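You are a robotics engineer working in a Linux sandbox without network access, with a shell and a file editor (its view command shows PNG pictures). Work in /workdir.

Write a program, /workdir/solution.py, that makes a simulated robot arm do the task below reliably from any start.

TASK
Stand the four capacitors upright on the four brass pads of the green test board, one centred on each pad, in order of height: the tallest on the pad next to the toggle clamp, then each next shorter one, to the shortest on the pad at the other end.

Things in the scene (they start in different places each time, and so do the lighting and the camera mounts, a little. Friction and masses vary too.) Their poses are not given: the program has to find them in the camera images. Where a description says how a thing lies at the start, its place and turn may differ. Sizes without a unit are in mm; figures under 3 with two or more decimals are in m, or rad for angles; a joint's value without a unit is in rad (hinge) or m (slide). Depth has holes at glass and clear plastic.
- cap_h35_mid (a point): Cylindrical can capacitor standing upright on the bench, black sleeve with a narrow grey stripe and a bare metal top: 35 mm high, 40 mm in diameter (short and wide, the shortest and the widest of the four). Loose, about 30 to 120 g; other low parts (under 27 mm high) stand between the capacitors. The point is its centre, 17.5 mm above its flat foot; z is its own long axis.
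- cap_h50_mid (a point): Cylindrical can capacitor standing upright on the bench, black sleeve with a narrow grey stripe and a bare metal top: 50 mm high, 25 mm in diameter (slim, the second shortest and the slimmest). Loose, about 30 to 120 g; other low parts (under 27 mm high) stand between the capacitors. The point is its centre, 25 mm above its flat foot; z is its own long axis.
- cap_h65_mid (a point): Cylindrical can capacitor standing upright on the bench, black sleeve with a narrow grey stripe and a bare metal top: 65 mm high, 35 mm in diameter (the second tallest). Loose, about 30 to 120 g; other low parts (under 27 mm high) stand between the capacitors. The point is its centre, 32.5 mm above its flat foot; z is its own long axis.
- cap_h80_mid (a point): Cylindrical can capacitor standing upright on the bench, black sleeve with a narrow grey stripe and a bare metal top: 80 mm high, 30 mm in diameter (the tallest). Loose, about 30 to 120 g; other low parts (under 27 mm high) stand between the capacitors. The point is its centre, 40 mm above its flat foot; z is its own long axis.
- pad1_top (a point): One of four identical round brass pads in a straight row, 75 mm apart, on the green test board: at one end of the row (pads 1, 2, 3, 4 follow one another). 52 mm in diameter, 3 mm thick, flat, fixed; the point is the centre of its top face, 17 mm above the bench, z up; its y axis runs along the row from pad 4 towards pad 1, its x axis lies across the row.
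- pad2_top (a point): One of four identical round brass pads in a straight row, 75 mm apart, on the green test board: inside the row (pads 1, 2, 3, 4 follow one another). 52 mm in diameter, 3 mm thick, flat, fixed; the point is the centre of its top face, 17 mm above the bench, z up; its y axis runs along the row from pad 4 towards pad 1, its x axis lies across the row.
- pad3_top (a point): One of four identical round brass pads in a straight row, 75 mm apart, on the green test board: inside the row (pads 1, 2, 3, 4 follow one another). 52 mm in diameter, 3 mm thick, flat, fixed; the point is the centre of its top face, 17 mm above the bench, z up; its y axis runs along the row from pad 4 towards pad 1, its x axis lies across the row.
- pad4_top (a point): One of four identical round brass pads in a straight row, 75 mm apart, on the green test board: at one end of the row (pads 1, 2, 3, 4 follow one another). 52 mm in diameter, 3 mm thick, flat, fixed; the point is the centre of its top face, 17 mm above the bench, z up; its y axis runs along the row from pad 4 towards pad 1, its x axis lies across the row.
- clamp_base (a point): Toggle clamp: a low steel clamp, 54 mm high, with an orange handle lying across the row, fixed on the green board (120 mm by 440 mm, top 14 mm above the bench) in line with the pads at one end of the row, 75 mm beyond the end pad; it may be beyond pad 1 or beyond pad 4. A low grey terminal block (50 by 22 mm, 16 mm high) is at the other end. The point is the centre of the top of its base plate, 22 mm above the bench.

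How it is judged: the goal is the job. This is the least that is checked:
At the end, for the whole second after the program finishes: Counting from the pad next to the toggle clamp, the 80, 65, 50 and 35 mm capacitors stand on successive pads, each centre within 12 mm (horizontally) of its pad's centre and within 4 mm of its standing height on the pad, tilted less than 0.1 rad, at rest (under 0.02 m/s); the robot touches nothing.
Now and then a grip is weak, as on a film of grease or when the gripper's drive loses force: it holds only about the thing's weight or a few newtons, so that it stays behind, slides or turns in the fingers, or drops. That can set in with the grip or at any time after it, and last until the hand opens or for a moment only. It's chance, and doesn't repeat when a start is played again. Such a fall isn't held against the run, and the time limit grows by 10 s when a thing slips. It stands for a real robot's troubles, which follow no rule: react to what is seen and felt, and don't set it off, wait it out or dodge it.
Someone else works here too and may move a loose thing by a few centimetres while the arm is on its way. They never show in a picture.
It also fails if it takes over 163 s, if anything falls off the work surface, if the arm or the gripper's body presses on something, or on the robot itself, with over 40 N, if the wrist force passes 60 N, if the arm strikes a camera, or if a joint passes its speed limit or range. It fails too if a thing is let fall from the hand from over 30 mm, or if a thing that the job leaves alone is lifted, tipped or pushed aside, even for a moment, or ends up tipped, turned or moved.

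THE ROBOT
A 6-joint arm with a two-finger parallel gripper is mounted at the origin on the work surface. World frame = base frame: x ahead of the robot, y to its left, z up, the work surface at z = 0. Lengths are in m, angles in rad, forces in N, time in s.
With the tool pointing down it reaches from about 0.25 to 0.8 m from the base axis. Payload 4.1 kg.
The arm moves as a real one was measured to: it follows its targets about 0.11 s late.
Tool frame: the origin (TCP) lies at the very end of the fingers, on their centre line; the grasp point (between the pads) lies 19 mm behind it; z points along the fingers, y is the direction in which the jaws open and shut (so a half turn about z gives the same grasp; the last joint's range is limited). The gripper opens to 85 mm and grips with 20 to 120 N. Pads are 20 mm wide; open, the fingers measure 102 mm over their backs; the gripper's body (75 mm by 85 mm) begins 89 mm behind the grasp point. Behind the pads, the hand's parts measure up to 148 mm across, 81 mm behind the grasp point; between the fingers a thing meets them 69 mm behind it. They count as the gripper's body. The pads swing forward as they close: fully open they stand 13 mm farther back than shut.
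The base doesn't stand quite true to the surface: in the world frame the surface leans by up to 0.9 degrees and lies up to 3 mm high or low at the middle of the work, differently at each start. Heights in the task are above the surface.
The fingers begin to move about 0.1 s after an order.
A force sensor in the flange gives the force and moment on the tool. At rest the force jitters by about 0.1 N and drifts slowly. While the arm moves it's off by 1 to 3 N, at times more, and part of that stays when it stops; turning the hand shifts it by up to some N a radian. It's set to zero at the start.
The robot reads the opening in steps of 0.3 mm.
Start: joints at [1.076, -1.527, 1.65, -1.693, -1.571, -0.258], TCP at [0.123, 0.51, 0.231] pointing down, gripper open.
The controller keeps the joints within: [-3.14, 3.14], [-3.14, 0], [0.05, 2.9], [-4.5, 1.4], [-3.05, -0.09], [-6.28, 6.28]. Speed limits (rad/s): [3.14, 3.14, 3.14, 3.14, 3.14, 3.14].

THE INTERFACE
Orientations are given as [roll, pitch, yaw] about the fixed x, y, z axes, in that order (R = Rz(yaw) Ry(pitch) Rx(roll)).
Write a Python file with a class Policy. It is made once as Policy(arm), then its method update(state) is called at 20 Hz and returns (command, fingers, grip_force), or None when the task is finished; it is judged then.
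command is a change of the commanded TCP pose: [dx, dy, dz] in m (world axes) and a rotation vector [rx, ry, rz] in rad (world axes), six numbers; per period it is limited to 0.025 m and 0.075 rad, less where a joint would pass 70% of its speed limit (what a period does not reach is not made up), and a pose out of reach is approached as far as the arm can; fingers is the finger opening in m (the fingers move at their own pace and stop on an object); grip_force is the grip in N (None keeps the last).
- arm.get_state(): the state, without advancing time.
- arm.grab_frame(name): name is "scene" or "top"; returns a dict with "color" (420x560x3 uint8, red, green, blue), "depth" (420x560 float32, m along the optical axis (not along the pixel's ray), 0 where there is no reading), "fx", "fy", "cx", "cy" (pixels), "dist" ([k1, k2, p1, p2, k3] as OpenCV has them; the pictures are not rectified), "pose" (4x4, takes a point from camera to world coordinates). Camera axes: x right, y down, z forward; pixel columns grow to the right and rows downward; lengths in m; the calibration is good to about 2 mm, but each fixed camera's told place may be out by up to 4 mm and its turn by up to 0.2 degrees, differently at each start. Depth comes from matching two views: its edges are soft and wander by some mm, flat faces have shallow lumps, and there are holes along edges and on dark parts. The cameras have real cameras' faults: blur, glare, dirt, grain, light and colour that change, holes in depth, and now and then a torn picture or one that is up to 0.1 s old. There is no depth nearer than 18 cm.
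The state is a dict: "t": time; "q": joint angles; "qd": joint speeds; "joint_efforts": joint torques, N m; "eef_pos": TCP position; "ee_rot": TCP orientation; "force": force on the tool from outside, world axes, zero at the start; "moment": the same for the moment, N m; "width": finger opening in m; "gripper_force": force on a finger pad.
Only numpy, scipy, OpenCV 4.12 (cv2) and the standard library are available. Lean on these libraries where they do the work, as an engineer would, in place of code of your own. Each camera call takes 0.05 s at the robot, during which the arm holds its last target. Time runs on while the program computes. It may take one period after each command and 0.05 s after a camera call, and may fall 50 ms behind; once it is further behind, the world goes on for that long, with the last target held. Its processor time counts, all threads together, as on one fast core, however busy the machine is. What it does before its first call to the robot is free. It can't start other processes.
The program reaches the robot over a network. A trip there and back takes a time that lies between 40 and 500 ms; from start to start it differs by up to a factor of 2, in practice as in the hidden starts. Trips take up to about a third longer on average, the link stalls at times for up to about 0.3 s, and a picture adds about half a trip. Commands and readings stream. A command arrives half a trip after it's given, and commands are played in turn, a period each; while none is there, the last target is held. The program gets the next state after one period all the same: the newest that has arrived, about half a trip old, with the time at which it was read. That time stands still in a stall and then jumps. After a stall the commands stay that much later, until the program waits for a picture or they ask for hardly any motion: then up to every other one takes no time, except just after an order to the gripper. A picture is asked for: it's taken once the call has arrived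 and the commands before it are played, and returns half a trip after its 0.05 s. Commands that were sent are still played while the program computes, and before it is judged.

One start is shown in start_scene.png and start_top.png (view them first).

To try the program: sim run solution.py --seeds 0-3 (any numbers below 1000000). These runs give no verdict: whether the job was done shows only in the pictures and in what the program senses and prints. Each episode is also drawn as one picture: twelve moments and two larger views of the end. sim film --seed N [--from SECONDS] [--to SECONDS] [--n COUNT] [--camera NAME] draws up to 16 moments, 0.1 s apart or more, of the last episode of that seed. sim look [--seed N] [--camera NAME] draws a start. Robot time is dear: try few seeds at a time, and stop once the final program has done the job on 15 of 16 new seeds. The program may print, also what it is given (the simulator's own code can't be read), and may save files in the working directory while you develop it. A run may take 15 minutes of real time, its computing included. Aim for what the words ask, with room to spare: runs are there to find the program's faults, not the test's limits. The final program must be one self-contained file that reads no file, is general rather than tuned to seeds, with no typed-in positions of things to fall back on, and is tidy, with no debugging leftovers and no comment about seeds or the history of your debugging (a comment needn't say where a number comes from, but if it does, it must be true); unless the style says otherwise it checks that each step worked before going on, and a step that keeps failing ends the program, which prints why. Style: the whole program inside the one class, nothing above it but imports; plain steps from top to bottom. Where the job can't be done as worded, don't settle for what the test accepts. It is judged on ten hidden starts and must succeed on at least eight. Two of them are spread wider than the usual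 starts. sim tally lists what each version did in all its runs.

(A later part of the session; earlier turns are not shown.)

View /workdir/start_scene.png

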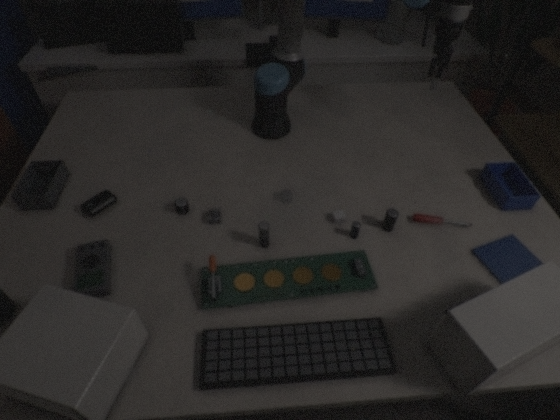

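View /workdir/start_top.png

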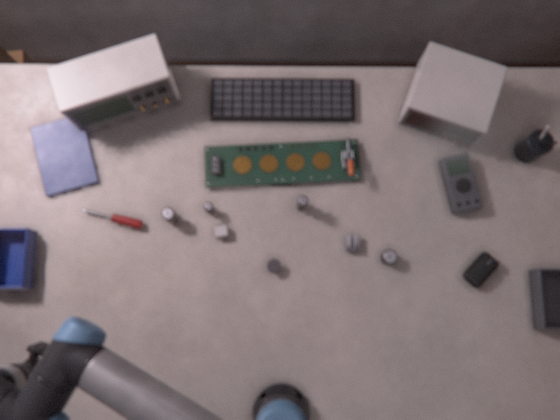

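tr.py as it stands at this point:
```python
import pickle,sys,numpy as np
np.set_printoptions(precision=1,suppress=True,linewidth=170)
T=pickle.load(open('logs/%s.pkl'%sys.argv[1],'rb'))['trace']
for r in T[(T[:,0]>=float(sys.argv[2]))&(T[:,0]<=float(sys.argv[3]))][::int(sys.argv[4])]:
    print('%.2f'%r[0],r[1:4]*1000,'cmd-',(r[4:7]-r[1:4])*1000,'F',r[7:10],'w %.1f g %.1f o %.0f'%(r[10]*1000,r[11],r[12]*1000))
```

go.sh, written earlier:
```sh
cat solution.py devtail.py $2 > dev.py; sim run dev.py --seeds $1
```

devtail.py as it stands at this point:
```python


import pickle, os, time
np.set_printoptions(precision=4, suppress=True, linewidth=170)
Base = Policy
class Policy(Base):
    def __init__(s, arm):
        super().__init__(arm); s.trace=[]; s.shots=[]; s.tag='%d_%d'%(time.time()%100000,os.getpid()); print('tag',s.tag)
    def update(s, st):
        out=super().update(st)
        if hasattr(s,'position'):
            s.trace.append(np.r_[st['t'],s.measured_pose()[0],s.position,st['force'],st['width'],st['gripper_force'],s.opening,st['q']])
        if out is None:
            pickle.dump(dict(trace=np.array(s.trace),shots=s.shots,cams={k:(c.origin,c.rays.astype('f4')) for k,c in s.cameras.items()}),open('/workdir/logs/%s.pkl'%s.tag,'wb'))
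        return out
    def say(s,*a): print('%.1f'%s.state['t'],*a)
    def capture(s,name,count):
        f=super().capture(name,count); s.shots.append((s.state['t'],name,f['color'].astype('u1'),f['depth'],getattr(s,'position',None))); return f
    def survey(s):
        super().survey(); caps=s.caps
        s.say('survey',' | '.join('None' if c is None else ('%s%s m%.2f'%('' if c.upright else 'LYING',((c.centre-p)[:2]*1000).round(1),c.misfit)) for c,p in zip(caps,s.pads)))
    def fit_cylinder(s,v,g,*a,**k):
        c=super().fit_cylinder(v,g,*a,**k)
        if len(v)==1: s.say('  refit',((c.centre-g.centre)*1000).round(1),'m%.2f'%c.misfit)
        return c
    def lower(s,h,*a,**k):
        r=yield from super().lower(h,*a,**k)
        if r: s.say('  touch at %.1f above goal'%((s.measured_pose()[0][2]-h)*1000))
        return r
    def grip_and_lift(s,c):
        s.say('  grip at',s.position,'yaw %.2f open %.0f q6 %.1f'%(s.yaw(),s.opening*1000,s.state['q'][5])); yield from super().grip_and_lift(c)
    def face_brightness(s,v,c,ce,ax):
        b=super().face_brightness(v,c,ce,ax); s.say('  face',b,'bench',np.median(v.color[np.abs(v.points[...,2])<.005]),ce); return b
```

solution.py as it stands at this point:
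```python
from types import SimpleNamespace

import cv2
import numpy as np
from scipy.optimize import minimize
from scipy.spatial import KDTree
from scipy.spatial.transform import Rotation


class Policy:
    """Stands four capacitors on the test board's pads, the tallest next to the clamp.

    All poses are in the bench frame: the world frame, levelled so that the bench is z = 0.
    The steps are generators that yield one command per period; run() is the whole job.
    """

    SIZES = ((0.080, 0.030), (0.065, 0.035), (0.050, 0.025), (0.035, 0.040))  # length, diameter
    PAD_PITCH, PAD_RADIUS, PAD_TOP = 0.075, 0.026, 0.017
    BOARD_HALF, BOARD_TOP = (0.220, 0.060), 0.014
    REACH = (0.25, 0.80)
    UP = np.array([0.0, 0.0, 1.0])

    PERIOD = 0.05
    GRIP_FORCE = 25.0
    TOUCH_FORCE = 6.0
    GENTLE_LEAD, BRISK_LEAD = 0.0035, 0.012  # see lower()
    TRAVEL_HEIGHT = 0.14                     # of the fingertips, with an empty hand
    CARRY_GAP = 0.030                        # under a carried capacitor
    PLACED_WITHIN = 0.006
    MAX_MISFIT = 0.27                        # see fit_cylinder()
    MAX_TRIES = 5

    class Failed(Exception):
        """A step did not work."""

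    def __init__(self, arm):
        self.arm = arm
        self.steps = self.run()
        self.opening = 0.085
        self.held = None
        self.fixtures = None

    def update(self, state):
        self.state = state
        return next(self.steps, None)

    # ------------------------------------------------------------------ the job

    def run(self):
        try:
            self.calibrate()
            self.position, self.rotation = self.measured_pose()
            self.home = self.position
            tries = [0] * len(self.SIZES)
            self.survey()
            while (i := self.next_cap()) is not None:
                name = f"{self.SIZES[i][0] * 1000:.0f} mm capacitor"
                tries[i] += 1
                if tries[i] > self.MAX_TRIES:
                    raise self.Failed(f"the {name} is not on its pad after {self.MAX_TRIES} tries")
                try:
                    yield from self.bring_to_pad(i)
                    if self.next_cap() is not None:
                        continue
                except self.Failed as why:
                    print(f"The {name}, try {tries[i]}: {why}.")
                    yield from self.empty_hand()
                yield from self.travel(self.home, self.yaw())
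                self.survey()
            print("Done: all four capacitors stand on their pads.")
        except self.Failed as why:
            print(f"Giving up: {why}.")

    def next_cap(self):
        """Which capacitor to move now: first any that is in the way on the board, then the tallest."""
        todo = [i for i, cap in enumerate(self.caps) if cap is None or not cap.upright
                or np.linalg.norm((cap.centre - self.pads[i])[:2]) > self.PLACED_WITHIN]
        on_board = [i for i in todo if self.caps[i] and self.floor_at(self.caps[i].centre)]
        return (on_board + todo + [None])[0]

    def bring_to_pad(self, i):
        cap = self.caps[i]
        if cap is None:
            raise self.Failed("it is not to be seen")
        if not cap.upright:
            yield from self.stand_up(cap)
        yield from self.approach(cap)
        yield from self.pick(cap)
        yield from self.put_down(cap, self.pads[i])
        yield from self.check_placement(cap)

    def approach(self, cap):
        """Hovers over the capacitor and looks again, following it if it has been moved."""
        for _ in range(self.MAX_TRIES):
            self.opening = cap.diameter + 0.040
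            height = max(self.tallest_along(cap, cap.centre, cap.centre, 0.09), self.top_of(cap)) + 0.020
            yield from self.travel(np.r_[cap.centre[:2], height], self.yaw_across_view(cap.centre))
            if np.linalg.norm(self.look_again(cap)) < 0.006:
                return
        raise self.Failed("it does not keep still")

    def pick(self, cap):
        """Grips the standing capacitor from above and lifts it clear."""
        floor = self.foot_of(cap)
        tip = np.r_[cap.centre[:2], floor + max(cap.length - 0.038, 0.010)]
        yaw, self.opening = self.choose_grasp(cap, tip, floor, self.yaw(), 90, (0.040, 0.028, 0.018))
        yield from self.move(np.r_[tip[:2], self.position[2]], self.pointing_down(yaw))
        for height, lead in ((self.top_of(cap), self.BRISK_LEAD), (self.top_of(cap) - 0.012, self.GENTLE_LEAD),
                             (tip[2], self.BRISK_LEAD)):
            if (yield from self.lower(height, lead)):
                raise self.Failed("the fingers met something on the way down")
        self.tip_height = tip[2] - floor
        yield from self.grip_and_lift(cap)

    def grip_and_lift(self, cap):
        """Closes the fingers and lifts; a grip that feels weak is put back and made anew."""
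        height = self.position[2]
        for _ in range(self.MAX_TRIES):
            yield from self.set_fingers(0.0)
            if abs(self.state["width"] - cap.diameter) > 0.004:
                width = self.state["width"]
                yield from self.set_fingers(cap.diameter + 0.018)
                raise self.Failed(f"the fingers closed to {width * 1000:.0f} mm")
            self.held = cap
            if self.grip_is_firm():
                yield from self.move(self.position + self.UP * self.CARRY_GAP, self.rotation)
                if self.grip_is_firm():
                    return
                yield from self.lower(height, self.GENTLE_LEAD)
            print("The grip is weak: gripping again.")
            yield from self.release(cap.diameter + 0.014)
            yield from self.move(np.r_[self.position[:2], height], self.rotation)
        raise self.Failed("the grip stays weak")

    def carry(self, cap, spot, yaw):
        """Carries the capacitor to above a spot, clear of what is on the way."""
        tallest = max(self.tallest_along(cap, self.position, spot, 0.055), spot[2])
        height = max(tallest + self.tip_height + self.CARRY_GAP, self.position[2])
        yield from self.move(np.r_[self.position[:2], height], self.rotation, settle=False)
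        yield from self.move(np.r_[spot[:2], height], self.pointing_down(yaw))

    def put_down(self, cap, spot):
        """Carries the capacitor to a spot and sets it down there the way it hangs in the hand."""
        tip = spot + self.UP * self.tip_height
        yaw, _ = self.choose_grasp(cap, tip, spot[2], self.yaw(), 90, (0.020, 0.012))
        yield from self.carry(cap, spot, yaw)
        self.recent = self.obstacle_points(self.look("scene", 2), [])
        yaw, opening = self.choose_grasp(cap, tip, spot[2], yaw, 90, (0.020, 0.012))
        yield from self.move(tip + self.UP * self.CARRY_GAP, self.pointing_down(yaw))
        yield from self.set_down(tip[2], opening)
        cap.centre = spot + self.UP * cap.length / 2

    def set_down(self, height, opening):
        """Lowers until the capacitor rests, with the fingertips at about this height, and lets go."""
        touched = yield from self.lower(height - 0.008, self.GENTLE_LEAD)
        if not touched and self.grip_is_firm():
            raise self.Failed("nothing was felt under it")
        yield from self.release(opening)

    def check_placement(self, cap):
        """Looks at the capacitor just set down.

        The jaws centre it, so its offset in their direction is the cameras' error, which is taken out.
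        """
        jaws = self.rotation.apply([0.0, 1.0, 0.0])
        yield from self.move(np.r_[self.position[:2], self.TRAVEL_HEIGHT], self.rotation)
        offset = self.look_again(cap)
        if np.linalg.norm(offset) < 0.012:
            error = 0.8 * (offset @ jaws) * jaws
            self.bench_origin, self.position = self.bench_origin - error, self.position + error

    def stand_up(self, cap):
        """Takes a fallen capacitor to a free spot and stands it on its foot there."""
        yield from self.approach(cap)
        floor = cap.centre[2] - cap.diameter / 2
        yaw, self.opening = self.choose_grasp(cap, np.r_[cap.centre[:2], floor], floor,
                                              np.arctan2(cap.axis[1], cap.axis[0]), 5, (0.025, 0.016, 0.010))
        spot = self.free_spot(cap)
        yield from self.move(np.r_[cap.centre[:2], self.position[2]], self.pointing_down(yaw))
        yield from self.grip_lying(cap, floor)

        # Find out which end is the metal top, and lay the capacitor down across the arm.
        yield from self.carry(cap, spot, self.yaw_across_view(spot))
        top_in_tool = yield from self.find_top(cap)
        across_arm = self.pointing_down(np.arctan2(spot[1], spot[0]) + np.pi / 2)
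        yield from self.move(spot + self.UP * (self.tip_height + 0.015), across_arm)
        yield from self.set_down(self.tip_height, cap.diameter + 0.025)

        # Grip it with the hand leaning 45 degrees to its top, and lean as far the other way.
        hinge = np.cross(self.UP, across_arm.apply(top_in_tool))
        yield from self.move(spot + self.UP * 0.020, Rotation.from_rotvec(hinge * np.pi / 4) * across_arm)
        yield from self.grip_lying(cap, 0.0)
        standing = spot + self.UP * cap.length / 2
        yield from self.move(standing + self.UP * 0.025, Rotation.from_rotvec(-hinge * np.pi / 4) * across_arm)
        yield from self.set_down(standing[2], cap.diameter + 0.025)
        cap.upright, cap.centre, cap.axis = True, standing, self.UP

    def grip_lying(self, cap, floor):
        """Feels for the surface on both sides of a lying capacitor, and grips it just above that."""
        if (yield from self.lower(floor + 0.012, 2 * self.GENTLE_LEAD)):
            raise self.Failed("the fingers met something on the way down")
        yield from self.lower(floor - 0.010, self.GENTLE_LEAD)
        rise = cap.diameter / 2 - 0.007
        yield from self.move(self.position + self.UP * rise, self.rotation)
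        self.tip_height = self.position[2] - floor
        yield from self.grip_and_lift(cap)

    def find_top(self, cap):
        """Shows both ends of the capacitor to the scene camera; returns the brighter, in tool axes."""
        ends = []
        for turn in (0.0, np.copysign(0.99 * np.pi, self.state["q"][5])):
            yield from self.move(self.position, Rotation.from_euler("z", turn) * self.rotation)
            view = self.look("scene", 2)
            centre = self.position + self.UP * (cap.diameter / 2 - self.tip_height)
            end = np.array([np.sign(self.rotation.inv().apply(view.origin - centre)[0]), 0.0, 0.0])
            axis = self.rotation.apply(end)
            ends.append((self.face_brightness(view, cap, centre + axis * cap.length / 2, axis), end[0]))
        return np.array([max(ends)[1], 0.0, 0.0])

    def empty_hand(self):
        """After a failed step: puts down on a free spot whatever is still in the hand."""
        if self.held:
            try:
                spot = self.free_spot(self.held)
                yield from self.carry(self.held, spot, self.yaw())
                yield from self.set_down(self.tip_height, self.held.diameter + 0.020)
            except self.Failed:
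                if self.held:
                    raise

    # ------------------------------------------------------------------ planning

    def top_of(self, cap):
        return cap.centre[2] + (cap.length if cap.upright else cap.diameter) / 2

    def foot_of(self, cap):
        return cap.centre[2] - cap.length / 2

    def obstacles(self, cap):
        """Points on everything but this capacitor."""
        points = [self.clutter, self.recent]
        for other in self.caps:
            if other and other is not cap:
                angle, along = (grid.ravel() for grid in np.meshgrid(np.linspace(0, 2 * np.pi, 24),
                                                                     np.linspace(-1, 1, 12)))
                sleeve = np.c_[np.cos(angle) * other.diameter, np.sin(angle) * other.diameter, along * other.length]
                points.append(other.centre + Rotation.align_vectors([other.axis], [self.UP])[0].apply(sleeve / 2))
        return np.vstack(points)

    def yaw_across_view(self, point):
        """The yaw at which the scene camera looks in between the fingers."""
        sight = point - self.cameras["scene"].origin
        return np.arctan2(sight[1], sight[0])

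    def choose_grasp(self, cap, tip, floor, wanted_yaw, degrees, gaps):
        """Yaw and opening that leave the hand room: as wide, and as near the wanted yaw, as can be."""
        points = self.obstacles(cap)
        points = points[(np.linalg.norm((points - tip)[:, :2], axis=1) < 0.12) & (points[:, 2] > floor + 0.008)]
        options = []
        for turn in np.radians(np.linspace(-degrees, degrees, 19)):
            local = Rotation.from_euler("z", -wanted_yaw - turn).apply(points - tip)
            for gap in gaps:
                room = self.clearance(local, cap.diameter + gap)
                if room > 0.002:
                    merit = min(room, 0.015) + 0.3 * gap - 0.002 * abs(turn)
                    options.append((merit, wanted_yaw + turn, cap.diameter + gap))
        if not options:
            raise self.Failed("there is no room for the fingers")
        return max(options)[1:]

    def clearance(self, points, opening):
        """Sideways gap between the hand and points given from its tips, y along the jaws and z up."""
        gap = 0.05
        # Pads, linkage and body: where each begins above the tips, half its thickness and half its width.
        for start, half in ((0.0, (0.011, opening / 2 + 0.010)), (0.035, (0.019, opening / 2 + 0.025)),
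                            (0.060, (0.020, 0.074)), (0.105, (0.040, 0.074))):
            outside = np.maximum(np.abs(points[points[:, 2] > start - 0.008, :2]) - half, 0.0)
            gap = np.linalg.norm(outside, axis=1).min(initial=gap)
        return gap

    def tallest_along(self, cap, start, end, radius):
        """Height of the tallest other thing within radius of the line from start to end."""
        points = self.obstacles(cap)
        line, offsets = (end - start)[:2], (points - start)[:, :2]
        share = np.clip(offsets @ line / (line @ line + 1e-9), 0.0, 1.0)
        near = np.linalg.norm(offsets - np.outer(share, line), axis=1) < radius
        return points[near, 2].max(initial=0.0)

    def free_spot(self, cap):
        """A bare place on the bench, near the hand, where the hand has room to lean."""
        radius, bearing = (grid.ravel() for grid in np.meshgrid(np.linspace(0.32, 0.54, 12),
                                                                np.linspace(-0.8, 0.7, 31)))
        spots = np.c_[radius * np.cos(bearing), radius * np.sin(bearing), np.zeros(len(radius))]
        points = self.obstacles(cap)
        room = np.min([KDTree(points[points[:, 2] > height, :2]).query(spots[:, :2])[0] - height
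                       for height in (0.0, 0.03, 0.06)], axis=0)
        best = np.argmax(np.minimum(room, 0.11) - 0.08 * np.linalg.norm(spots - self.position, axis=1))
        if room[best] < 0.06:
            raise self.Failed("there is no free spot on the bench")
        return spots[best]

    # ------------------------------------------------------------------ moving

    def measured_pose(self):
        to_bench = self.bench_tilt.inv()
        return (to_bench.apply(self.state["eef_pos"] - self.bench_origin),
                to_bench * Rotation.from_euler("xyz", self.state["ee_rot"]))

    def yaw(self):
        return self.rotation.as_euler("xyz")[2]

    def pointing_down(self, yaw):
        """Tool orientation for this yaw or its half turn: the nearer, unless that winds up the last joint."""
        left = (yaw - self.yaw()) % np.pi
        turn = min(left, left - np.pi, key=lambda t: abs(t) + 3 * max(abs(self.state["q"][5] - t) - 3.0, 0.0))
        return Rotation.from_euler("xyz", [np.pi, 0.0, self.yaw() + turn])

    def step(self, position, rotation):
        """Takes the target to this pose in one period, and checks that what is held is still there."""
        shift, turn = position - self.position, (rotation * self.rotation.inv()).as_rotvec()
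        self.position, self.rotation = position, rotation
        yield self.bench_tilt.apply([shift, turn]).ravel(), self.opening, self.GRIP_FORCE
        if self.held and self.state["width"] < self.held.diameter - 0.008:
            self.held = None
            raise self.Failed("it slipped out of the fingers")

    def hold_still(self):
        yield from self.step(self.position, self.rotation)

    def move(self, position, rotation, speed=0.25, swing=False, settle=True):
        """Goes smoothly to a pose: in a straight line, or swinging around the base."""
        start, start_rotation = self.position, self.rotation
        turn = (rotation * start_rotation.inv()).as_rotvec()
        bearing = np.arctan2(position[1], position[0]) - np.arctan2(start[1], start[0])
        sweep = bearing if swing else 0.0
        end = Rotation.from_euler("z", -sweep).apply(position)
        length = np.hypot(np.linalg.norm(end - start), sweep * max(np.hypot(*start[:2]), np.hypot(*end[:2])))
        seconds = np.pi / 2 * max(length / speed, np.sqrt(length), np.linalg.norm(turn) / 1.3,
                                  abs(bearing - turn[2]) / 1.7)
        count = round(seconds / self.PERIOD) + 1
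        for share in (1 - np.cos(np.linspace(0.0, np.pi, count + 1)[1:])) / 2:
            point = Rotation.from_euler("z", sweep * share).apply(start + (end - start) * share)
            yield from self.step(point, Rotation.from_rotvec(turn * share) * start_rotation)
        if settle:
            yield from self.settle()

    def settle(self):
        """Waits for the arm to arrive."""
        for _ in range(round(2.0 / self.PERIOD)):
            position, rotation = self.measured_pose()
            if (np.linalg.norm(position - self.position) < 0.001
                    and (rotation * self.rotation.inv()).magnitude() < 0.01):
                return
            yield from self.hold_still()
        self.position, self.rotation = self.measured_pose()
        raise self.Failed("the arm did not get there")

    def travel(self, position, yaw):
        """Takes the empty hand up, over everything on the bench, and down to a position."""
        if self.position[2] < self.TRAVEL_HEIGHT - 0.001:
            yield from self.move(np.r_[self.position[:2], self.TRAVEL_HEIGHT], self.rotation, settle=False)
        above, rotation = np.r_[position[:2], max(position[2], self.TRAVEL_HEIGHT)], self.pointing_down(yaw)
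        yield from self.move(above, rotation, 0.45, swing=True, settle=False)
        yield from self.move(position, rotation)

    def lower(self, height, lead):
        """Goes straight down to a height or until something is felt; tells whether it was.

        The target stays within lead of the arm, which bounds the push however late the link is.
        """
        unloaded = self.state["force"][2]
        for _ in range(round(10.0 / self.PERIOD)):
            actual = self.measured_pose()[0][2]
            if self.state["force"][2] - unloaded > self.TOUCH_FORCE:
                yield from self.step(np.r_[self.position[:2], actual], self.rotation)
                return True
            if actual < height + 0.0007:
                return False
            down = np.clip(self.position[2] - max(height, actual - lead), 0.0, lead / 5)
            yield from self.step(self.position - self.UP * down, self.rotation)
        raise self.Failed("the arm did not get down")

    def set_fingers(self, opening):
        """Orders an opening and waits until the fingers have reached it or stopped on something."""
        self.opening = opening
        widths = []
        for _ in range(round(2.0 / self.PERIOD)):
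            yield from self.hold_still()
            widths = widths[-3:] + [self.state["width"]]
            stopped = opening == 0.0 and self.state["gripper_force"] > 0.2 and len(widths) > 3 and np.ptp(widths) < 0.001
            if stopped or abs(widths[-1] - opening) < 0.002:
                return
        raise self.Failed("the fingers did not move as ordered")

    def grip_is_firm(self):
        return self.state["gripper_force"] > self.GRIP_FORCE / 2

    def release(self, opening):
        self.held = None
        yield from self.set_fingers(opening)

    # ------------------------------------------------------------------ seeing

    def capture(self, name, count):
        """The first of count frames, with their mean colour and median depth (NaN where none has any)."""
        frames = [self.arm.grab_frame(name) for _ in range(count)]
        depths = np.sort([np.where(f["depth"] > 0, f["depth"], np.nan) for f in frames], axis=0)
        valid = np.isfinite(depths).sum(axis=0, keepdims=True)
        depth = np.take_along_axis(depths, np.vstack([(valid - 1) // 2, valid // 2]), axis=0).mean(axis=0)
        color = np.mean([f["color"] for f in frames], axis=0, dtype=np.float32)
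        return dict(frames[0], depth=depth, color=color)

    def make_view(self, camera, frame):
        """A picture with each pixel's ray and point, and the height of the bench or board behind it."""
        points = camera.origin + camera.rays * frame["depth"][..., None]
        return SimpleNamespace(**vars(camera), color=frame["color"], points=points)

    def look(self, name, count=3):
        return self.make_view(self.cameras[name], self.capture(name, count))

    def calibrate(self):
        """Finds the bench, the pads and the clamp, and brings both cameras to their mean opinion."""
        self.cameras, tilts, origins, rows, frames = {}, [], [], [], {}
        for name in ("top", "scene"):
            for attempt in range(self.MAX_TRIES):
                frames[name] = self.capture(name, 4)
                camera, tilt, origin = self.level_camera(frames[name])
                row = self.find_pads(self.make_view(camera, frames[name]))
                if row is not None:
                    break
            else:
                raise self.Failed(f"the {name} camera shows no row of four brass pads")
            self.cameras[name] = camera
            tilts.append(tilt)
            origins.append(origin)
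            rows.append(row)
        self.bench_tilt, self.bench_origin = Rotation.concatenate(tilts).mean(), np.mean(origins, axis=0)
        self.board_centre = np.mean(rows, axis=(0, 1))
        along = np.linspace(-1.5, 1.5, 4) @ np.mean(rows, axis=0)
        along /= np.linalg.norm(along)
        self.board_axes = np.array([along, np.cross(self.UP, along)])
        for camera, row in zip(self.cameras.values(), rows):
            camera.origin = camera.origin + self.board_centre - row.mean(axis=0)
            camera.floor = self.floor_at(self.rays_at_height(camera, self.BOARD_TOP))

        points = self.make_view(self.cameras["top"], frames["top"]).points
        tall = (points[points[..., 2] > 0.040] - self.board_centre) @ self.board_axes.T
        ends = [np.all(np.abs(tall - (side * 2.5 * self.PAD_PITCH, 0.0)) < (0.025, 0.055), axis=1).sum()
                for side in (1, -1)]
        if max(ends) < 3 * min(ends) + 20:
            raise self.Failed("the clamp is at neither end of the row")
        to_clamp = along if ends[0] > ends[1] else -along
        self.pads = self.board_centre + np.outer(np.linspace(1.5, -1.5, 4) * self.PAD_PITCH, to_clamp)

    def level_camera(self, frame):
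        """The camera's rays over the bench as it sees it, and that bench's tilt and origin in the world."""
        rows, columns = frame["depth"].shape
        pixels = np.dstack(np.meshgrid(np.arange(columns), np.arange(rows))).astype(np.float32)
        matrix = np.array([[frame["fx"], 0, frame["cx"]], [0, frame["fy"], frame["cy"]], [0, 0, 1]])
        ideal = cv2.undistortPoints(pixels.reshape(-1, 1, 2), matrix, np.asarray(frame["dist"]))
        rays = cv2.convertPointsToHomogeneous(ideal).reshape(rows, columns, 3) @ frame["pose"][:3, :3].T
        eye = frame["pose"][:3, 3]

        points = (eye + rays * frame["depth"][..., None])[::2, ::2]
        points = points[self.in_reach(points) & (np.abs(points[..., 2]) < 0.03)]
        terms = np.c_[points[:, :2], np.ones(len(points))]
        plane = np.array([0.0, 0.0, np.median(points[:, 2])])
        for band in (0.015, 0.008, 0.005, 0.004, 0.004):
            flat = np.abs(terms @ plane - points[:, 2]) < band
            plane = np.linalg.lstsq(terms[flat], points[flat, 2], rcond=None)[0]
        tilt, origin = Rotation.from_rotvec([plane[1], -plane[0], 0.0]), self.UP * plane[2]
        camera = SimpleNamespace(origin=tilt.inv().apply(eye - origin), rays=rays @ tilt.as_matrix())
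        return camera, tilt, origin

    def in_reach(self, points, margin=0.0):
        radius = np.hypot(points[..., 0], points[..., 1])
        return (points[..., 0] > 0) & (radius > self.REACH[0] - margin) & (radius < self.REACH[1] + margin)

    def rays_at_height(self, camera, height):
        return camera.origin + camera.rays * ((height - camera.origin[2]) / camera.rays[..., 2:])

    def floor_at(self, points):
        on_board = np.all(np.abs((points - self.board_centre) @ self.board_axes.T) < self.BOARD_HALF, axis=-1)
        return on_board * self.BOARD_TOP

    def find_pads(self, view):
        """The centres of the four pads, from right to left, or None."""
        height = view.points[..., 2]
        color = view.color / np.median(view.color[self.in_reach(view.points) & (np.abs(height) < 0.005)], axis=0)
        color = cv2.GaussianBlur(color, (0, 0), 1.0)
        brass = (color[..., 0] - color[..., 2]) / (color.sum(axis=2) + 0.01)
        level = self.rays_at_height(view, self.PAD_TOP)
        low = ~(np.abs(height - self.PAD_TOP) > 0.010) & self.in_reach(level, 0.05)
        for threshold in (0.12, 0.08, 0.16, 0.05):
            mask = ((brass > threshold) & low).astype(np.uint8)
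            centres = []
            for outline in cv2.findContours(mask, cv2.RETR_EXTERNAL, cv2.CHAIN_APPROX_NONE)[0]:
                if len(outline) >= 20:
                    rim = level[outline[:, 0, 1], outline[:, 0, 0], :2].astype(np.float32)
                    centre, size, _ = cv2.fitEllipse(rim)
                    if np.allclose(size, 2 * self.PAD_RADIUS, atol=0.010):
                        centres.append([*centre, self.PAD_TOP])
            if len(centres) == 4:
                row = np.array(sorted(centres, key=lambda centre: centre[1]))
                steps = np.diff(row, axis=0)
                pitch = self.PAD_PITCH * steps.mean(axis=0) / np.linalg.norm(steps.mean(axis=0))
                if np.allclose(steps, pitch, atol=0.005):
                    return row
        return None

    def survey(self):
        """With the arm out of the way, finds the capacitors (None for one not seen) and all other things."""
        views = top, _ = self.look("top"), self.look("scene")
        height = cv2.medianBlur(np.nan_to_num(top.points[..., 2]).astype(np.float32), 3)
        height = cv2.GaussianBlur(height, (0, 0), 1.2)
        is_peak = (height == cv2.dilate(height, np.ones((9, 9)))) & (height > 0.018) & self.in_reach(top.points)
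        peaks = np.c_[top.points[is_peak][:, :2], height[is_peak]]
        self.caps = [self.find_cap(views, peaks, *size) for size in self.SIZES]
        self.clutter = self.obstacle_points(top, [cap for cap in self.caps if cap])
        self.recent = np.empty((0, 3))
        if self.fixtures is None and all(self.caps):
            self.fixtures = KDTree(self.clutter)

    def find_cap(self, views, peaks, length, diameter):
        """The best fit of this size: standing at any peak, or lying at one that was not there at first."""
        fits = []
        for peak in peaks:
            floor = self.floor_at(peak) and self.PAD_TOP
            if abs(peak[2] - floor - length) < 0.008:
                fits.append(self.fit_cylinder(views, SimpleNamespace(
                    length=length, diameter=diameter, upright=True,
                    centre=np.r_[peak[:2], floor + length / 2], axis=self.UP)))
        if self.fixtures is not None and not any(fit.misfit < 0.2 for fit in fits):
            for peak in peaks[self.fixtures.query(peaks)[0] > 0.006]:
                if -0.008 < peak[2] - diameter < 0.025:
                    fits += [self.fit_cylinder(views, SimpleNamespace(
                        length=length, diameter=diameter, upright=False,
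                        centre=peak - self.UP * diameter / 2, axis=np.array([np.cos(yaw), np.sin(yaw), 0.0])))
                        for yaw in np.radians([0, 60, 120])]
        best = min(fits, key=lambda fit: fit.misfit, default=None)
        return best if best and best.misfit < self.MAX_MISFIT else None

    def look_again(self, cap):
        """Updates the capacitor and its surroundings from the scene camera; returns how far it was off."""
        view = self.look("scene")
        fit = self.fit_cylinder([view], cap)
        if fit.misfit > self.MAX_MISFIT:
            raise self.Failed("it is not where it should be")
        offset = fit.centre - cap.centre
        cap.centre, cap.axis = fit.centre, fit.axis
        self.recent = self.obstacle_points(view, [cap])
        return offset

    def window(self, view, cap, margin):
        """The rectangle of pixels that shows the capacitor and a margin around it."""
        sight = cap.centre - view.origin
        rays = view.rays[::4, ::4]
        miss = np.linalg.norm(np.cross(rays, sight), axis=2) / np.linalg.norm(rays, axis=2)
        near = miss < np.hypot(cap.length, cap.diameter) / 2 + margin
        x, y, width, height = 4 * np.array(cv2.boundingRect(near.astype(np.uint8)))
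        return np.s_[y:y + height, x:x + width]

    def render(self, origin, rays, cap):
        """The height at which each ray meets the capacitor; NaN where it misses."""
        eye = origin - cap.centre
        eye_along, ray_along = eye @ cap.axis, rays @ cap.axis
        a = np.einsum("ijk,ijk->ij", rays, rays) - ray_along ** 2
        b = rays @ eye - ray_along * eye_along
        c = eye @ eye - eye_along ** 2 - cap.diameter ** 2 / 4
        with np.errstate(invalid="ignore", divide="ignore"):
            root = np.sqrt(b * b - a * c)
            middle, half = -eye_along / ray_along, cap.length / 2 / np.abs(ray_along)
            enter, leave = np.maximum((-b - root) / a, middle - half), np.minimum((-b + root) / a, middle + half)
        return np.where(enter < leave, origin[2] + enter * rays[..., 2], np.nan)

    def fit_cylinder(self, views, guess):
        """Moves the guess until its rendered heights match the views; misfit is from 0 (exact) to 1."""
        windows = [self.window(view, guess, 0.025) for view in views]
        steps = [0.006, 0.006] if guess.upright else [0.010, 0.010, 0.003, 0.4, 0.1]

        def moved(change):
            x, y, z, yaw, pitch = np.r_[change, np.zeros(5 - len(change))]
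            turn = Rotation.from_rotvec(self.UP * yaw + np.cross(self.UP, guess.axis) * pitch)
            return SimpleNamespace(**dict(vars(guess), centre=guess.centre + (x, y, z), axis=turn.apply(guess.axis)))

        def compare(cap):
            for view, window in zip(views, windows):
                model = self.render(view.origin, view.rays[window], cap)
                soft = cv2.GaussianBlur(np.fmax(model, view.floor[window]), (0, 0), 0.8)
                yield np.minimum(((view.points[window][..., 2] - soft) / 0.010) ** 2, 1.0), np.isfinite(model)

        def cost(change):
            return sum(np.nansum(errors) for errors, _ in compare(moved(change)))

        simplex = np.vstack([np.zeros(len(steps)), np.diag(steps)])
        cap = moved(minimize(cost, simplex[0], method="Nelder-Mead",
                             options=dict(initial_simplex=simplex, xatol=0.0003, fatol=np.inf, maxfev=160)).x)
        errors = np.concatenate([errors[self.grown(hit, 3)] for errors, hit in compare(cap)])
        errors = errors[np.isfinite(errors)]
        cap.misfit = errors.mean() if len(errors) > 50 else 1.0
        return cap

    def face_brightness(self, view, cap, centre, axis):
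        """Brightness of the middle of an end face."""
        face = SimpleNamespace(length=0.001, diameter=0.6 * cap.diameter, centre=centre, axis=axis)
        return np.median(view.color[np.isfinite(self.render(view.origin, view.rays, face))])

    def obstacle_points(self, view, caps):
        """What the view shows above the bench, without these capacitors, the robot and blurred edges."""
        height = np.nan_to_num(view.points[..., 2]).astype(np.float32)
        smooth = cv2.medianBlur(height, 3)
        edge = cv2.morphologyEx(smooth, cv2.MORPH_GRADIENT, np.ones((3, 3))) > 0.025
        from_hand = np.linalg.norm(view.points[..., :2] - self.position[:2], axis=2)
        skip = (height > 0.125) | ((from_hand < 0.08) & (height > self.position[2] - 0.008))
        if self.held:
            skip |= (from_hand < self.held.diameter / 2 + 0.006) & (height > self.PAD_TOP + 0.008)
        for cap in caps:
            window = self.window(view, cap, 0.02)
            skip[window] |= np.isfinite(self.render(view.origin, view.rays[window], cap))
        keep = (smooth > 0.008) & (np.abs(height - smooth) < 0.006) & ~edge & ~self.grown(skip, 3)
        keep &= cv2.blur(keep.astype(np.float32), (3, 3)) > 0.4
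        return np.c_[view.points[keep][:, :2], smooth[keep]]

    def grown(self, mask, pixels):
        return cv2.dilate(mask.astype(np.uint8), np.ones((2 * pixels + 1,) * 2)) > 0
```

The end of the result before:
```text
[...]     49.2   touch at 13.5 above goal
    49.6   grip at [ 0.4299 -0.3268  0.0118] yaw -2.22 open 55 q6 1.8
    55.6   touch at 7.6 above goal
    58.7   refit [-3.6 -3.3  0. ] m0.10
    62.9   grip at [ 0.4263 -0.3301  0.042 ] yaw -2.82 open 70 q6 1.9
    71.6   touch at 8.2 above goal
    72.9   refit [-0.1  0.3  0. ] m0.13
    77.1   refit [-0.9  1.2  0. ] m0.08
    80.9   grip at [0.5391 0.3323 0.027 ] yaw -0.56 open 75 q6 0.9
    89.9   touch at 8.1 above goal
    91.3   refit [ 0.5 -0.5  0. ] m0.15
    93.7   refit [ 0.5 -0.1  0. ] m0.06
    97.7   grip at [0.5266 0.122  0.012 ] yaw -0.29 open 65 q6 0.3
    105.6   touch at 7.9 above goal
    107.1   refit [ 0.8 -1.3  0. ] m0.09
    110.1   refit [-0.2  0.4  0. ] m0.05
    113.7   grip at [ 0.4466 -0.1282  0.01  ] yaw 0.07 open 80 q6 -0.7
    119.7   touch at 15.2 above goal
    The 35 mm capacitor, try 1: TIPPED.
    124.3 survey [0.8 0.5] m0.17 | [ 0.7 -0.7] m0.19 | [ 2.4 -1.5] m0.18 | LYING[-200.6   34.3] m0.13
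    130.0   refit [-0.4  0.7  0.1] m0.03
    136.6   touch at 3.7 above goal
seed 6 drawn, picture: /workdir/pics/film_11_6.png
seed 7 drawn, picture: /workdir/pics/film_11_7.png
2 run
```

```bash
cd /workdir; ls logs; sim film --seed 7 --from 30 --to 58 --n 16
```

View /workdir/pics/film_11_7.png

```text
17094_3424.pkl
17095_3420.pkl
17095_3425.pkl
picture: /workdir/pics/part_0_7.png
```

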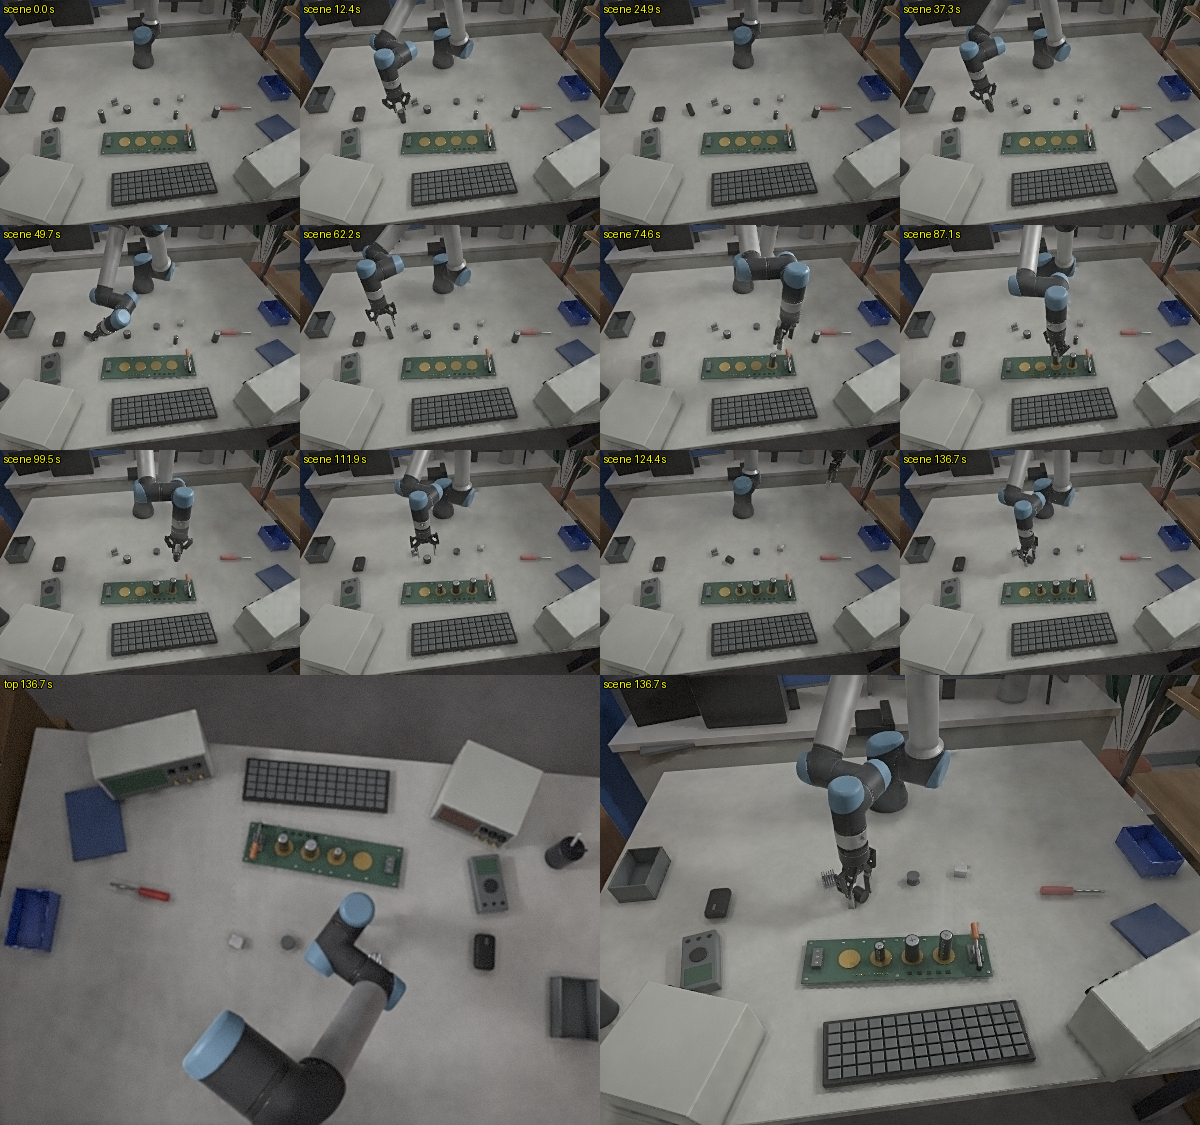

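```bash
cd /workdir; python3 tr.py 17095_3425 3.6 5.4 3
cat > edit2.py <<'E'
s=open('solution.py').read()
def rep(a,b):
    global s
    assert s.count(a)==1,a
    s=s.replace(a,b)
rep('''    GENTLE_LEAD, BRISK_LEAD = 0.0035, 0.012  # see lower()
    TRAVEL_HEIGHT = 0.14                     # of the fingertips, with an empty hand
    CARRY_GAP = 0.030                        # under a carried capacitor
    PLACED_WITHIN = 0.006
    MAX_MISFIT = 0.27                        # see fit_cylinder()
''','''    CREEP, GENTLE, BRISK = 0.002, 0.004, 0.014  # leads for lower()
    TRAVEL_HEIGHT = 0.14                        # of the fingertips, with an empty hand
    GRIP_DEPTH = 0.038                          # also the gap kept under a carried capacitor, as it may slide
    PLACED_WITHIN = 0.006
    MAX_MISFIT = 0.27                           # see fit_cylinder()
''')
rep('''        floor = self.foot_of(cap)
        tip = np.r_[cap.centre[:2], floor + max(cap.length - 0.038, 0.010)]
''','''        floor = cap.centre[2] - cap.length / 2
        tip = np.r_[cap.centre[:2], floor + max(cap.length - self.GRIP_DEPTH, 0.010)]
''')
rep('''    def foot_of(self, cap):
        return cap.centre[2] - cap.length / 2

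''','')
a=s.index("        for height, lead in ((self.top_of"); b=s.index("        height = self.position[2]\n")
s=s[:a]+'''        yield from self.take(cap, floor, tip[2] - floor)

    def take(self, cap, floor, tip_height):
        """Lowers the open fingers around the capacitor, slowly past its top, and grips and lifts it."""
        past_top = self.top_of(cap) - 0.013 * (self.opening / 0.085) ** 2  # open fingers stand farther back
        self.tip_height = tip_height
        for height, lead in ((past_top + 0.003, self.BRISK), (past_top - 0.003, self.CREEP),
                             (floor + tip_height, self.BRISK)):
            if (yield from self.lower(max(height, floor + tip_height), lead)):
                raise self.Failed("the fingers met something on the way down")
        yield from self.grip_and_lift(cap)

    def grip_and_lift(self, cap):
        """Closes the fingers and lifts; a grip that feels weak is put back and made anew."""
'''+s[b:]
rep("self.position + self.UP * self.CARRY_GAP, self.rotation)","self.position + self.UP * (self.GRIP_DEPTH + 0.008), self.rotation)")
s=s.replace("CARRY_GAP","GRIP_DEPTH")
a=s.index("    def grip_lying"); b=s.index("    def find_top")
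s=s[:a]+s[b:]
rep("yield from self.grip_lying(cap, floor)","yield from self.take(cap, floor, cap.diameter / 2 - 0.007)")
rep('''        yield from self.move(spot + self.UP * 0.020, Rotation.from_rotvec(hinge * np.pi / 4) * across_arm)
        yield from self.grip_lying(cap, 0.0)
''','''        lying = spot + self.UP * max(cap.diameter / 2 - 0.003, 0.012)
        yield from self.move(spot + self.UP * 0.020, Rotation.from_rotvec(hinge * np.pi / 4) * across_arm)
        if (yield from self.lower(lying[2], self.CREEP)):
            raise self.Failed("the leaning fingers met something")
        yield from self.grip_and_lift(cap)
''')
s=s.replace("GENTLE_LEAD","GENTLE")
rep('''        on_board = [i for i in todo if self.caps[i] and self.floor_at(self.caps[i].centre)]
        return (on_board + todo + [None])[0]
''','''        seen = [i for i in todo if self.caps[i]]
        on_board = [i for i in seen if self.floor_at(self.caps[i].centre)]
        return (on_board + seen + todo + [None])[0]
''')
rep("& self.in_reach(top.points)\n        peaks","& self.in_reach(top.points, 0.03)\n        peaks")
rep('''        self.board_centre = np.mean(rows''','''        # The bench is within 3 mm of z = 0 at the middle of the work, which is known better than the cameras know it.
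        seen_height = self.bench_origin[2] + self.bench_tilt.apply([np.mean(self.REACH), 0.0, 0.0])[2]
        self.bench_origin[2] += np.clip(0.4 * seen_height, -0.003, 0.003) - seen_height
        self.board_centre = np.mean(rows''')
open('solution.py','w').write(s)
d=open('devtail.py').read()
d=d.replace("        if out is None:","        if out is None:")
open('devtail.py','w').write(d)
E
python3 edit2.py; sed -i 's/WHICH=\[0,3\]/WHICH=[2]/' tip.py; sh go.sh 6 tip.py;  sed -i 's/WHICH=\[2\]/WHICH=[3]/' tip.py; sh go.sh 8 tip.py
```

View /workdir/pics/part_0_7.png

```text
3.66 [136.  512.  225.5] cmd- [48.  -7.6 -8.4] F [-1.7 -0.6 -0.7] w 69.9 g 0.0 o 70
3.81 [159.5 508.9 221.4] cmd- [ 66.5 -14.8 -11.7] F [-1.6  1.1  0.6] w 69.9 g 0.0 o 70
3.96 [194.3 502.3 215.4] cmd- [ 79.6 -24.5 -14.1] F [-0.6  0.4  0. ] w 69.9 g 0.0 o 70
4.12 [240.4 489.8 207.3] cmd- [ 83.2 -34.5 -15. ] F [-1.4  0.2  0.8] w 69.9 g 0.0 o 70
4.26 [286.  472.9 199.1] cmd- [ 84.9 -44.9 -15.8] F [ 3.7 -0.6 -0.1] w 69.9 g 0.0 o 70
4.42 [333.2 450.3 190.5] cmd- [ 79.  -51.7 -15.3] F [-2.   0.6  0. ] w 69.9 g 0.0 o 70
4.54 [371.6 427.5 183.2] cmd- [ 73.3 -56.5 -14.8] F [-0.3  1.2  0.3] w 69.9 g 0.0 o 70
4.68 [410.4 400.  175.5] cmd- [ 57.3 -50.9 -12.1] F [-0.4  0.5  1.3] w 69.9 g 0.0 o 70
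4.73 [422.4 390.4 173. ] cmd- [ 57.6 -54.2 -12.5] F [1.2 1.1 1.4] w 69.9 g 0.0 o 70
5.02 [461.1 355.6 164.7] cmd- [ 21.3 -22.   -6.4] F [-1.7  3.7 -0.4] w 69.9 g 0.0 o 70
5.13 [470.8 346.  162.7] cmd- [ 11.7 -12.4 -25.4] F [-0.8  0.9  0.1] w 69.9 g 0.0 o 70
5.31 [481.1 335.  160.2] cmd- [  1.3  -1.4 -48.7] F [-0.2  1.8 -0.1] w 69.9 g 0.0 o 70
seed 6: ran (142.8 s, 4.92 s of it while the program computed)
  peaks (forces smoothed over 0.04 s; joint_speed as a share of its limit): {'wrist_N': 34.18, 'joint_speed': 0.51}
  printed:
    tag 17799_21669
    0.0 survey [-133.3 -222.9] m0.15 | [-122.8 -389.2] m0.18 | [-131.4  402. ] m0.08 | [-266.8  345.4] m0.10
    6.3   refit [-1.4  0.   0. ] m0.09
    9.4   grip at [ 0.5059 -0.1227  0.042 ] yaw 0.08 open 70 q6 -0.6
    16.9   touch at 8.2 above goal
    18.2   refit [-1.7  0.6  0. ] m0.14
    21.3   refit [-1.  -0.1  0. ] m0.05
    24.3   grip at [ 0.5142 -0.364   0.027 ] yaw 0.42 open 75 q6 -1.2
    32.7   touch at 2.2 above goal
    34.0   refit [-1.7 -0.6  0. ] m0.14
    37.3   refit [-0.8  0.7  0. ] m0.06
    41.3   grip at [0.5032 0.353  0.012 ] yaw -1.25 open 65 q6 1.6
    46.5   touch at 14.1 above goal
    The 50 mm capacitor, try 1: TIPPED.
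    49.6 survey LYING[-229.   254.6] m0.14 | [-0.6 -2.4] m0.16 | LYING[-230.9  416.2] m0.09 | [-268.3  345.7] m0.09
    54.4   refit [-11.1  -1.7   2.4] m0.10
    56.7   refit [ 0.1 -0.1  0.2] m0.10
    The 80 mm capacitor, try 2: there is no room for the fingers.
    59.4 survey [ 0.3 -0.4] m0.20 | [-0.4 -2.2] m0.19 | LYING[-231.1  416.2] m0.10 | [-268.2  346. ] m0.10
    63.3   refit [-3.3  1.6 -0.1] m0.04
    67.0   grip at [0.401  0.3682 0.0036] yaw -1.22 open 50 q6 1.7
    69.6   face 46.0 bench 81.5 [0.4351 0.3361 0.0566]
    The 50 mm capacitor, try 2: it slipped out of the fingers.
    72.2 survey LYING[-205.   233.8] m0.14 | [-0.3 -2.3] m0.19 | LYING[-211.2  389.2] m0.07 | [-266.2  345.7] m0.10
    77.0   refit [-0.9 -0.8 -0.4] m0.07
    The 80 mm capacitor, try 3: there is no room for the fingers.
    79.8 survey [-0.3 -0.2] m0.19 | [-0.3 -2.1] m0.18 | LYING[-211.7  389.1] m0.07 | [-267.3  345. ] m0.11
    83.7   refit [-1.3  0.6 -0.1] m0.02
    86.5   grip at [0.4224 0.34   0.0052] yaw -0.47 open 50 q6 0.9
    88.2   face 34.0 bench 81.5 [0.4351 0.3361 0.0582]
    92.5   face 67.5 bench 81.5 [0.4347 0.3354 0.0582]
    94.9   touch at 7.6 above goal
    97.7   grip at [0.413  0.3479 0.012 ] yaw 2.27 open 50 q6 -2.4
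    103.2   touch at 10.2 above goal
    106.3   refit [-1.9 -1.8  0. ] m0.04
    109.5   grip at [0.4111 0.3461 0.012 ] yaw 2.65 open 65 q6 -2.2
    118.5   touch at 6.9 above goal
    120.0   refit [-0.2 -1.1  0. ] m0.08
    122.9   refit [-1.   0.7  0. ] m0.03
    125.8   grip at [0.3645 0.2211 0.01  ] yaw 2.81 open 80 q6 -2.6
    134.2   touch at 7.0 above goal
    135.9   refit [0.7 0.7 0. ] m0.05
    140.1 survey [-0.4  0.1] m0.19 | [ 0.1 -2.2] m0.17 | [ 1.5 -0.9] m0.12 | [ 0.6 -0.6] m0.10
    Done: all four capacitors stand on their pads.
seed 6 drawn, picture: /workdir/pics/film_12_6.png
1 run
seed 8: ran (83.27 s, 1.38 s of it while the program computed)
  peaks (forces smoothed over 0.04 s; joint_speed as a share of its limit): {'wrist_N': 21.49, 'joint_speed': 0.53}; upsets: ['cap_h80 was moved 16 mm at 4.4 s']
  printed:
    tag 18054_26876
    0.0 survey [-303.9   87.3] m0.17 | [-187.7 -261.3] m0.16 | [-143.5   58.9] m0.10 | [-243.3   47.6] m0.13
    5.5   refit [ 5.8 13.9  0. ] m0.08
    7.2   refit [ 1.9 -0.7  0. ] m0.07
    10.4   grip at [0.3587 0.2561 0.042 ] yaw 2.79 open 70 q6 -2.5
    18.3   touch at 7.5 above goal
    19.4   refit [0.5 0.1 0. ] m0.12
    22.4   refit [ 0.4 -0.1  0. ] m0.13
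    25.3   grip at [ 0.4739 -0.1806  0.027 ] yaw -2.98 open 75 q6 -3.9
    33.4   touch at 8.2 above goal
    34.6   refit [ 1.6 -0.8  0. ] m0.09
    37.1   refit [-0.7  0.2  0. ] m0.06
    40.0   grip at [0.5234 0.0652 0.012 ] yaw -0.18 open 65 q6 0.0
    46.9   touch at 7.8 above goal
    48.5   refit [ 1.  -0.5  0. ] m0.07
    51.0   refit [-2.3 -0.3  0. ] m0.04
    54.6   grip at [ 0.4284 -0.0213  0.01  ] yaw -0.57 open 80 q6 0.2
    The 35 mm capacitor, try 1: it slipped out of the fingers.
    59.3 survey [ 1.5 -0.9] m0.26 | [ 2.2 -0.9] m0.14 | [ 1.  -0.2] m0.13 | [-243.7   48. ] m0.12
    64.5   refit [-2.2  0.1  0. ] m0.03
    68.2   grip at [ 0.4281 -0.0204  0.01  ] yaw -0.57 open 80 q6 0.2
    74.8   touch at 7.9 above goal
    76.2   refit [ 0.6 -1.8  0. ] m0.09
    80.3 survey [ 1.8 -0.2] m0.22 | [ 2.7 -0.8] m0.12 | [ 1.1 -0.4] m0.14 | [ 0.2 -2.5] m0.13
    Done: all four capacitors stand on their pads.
seed 8 drawn, picture: /workdir/pics/film_13_8.png
1 run
```

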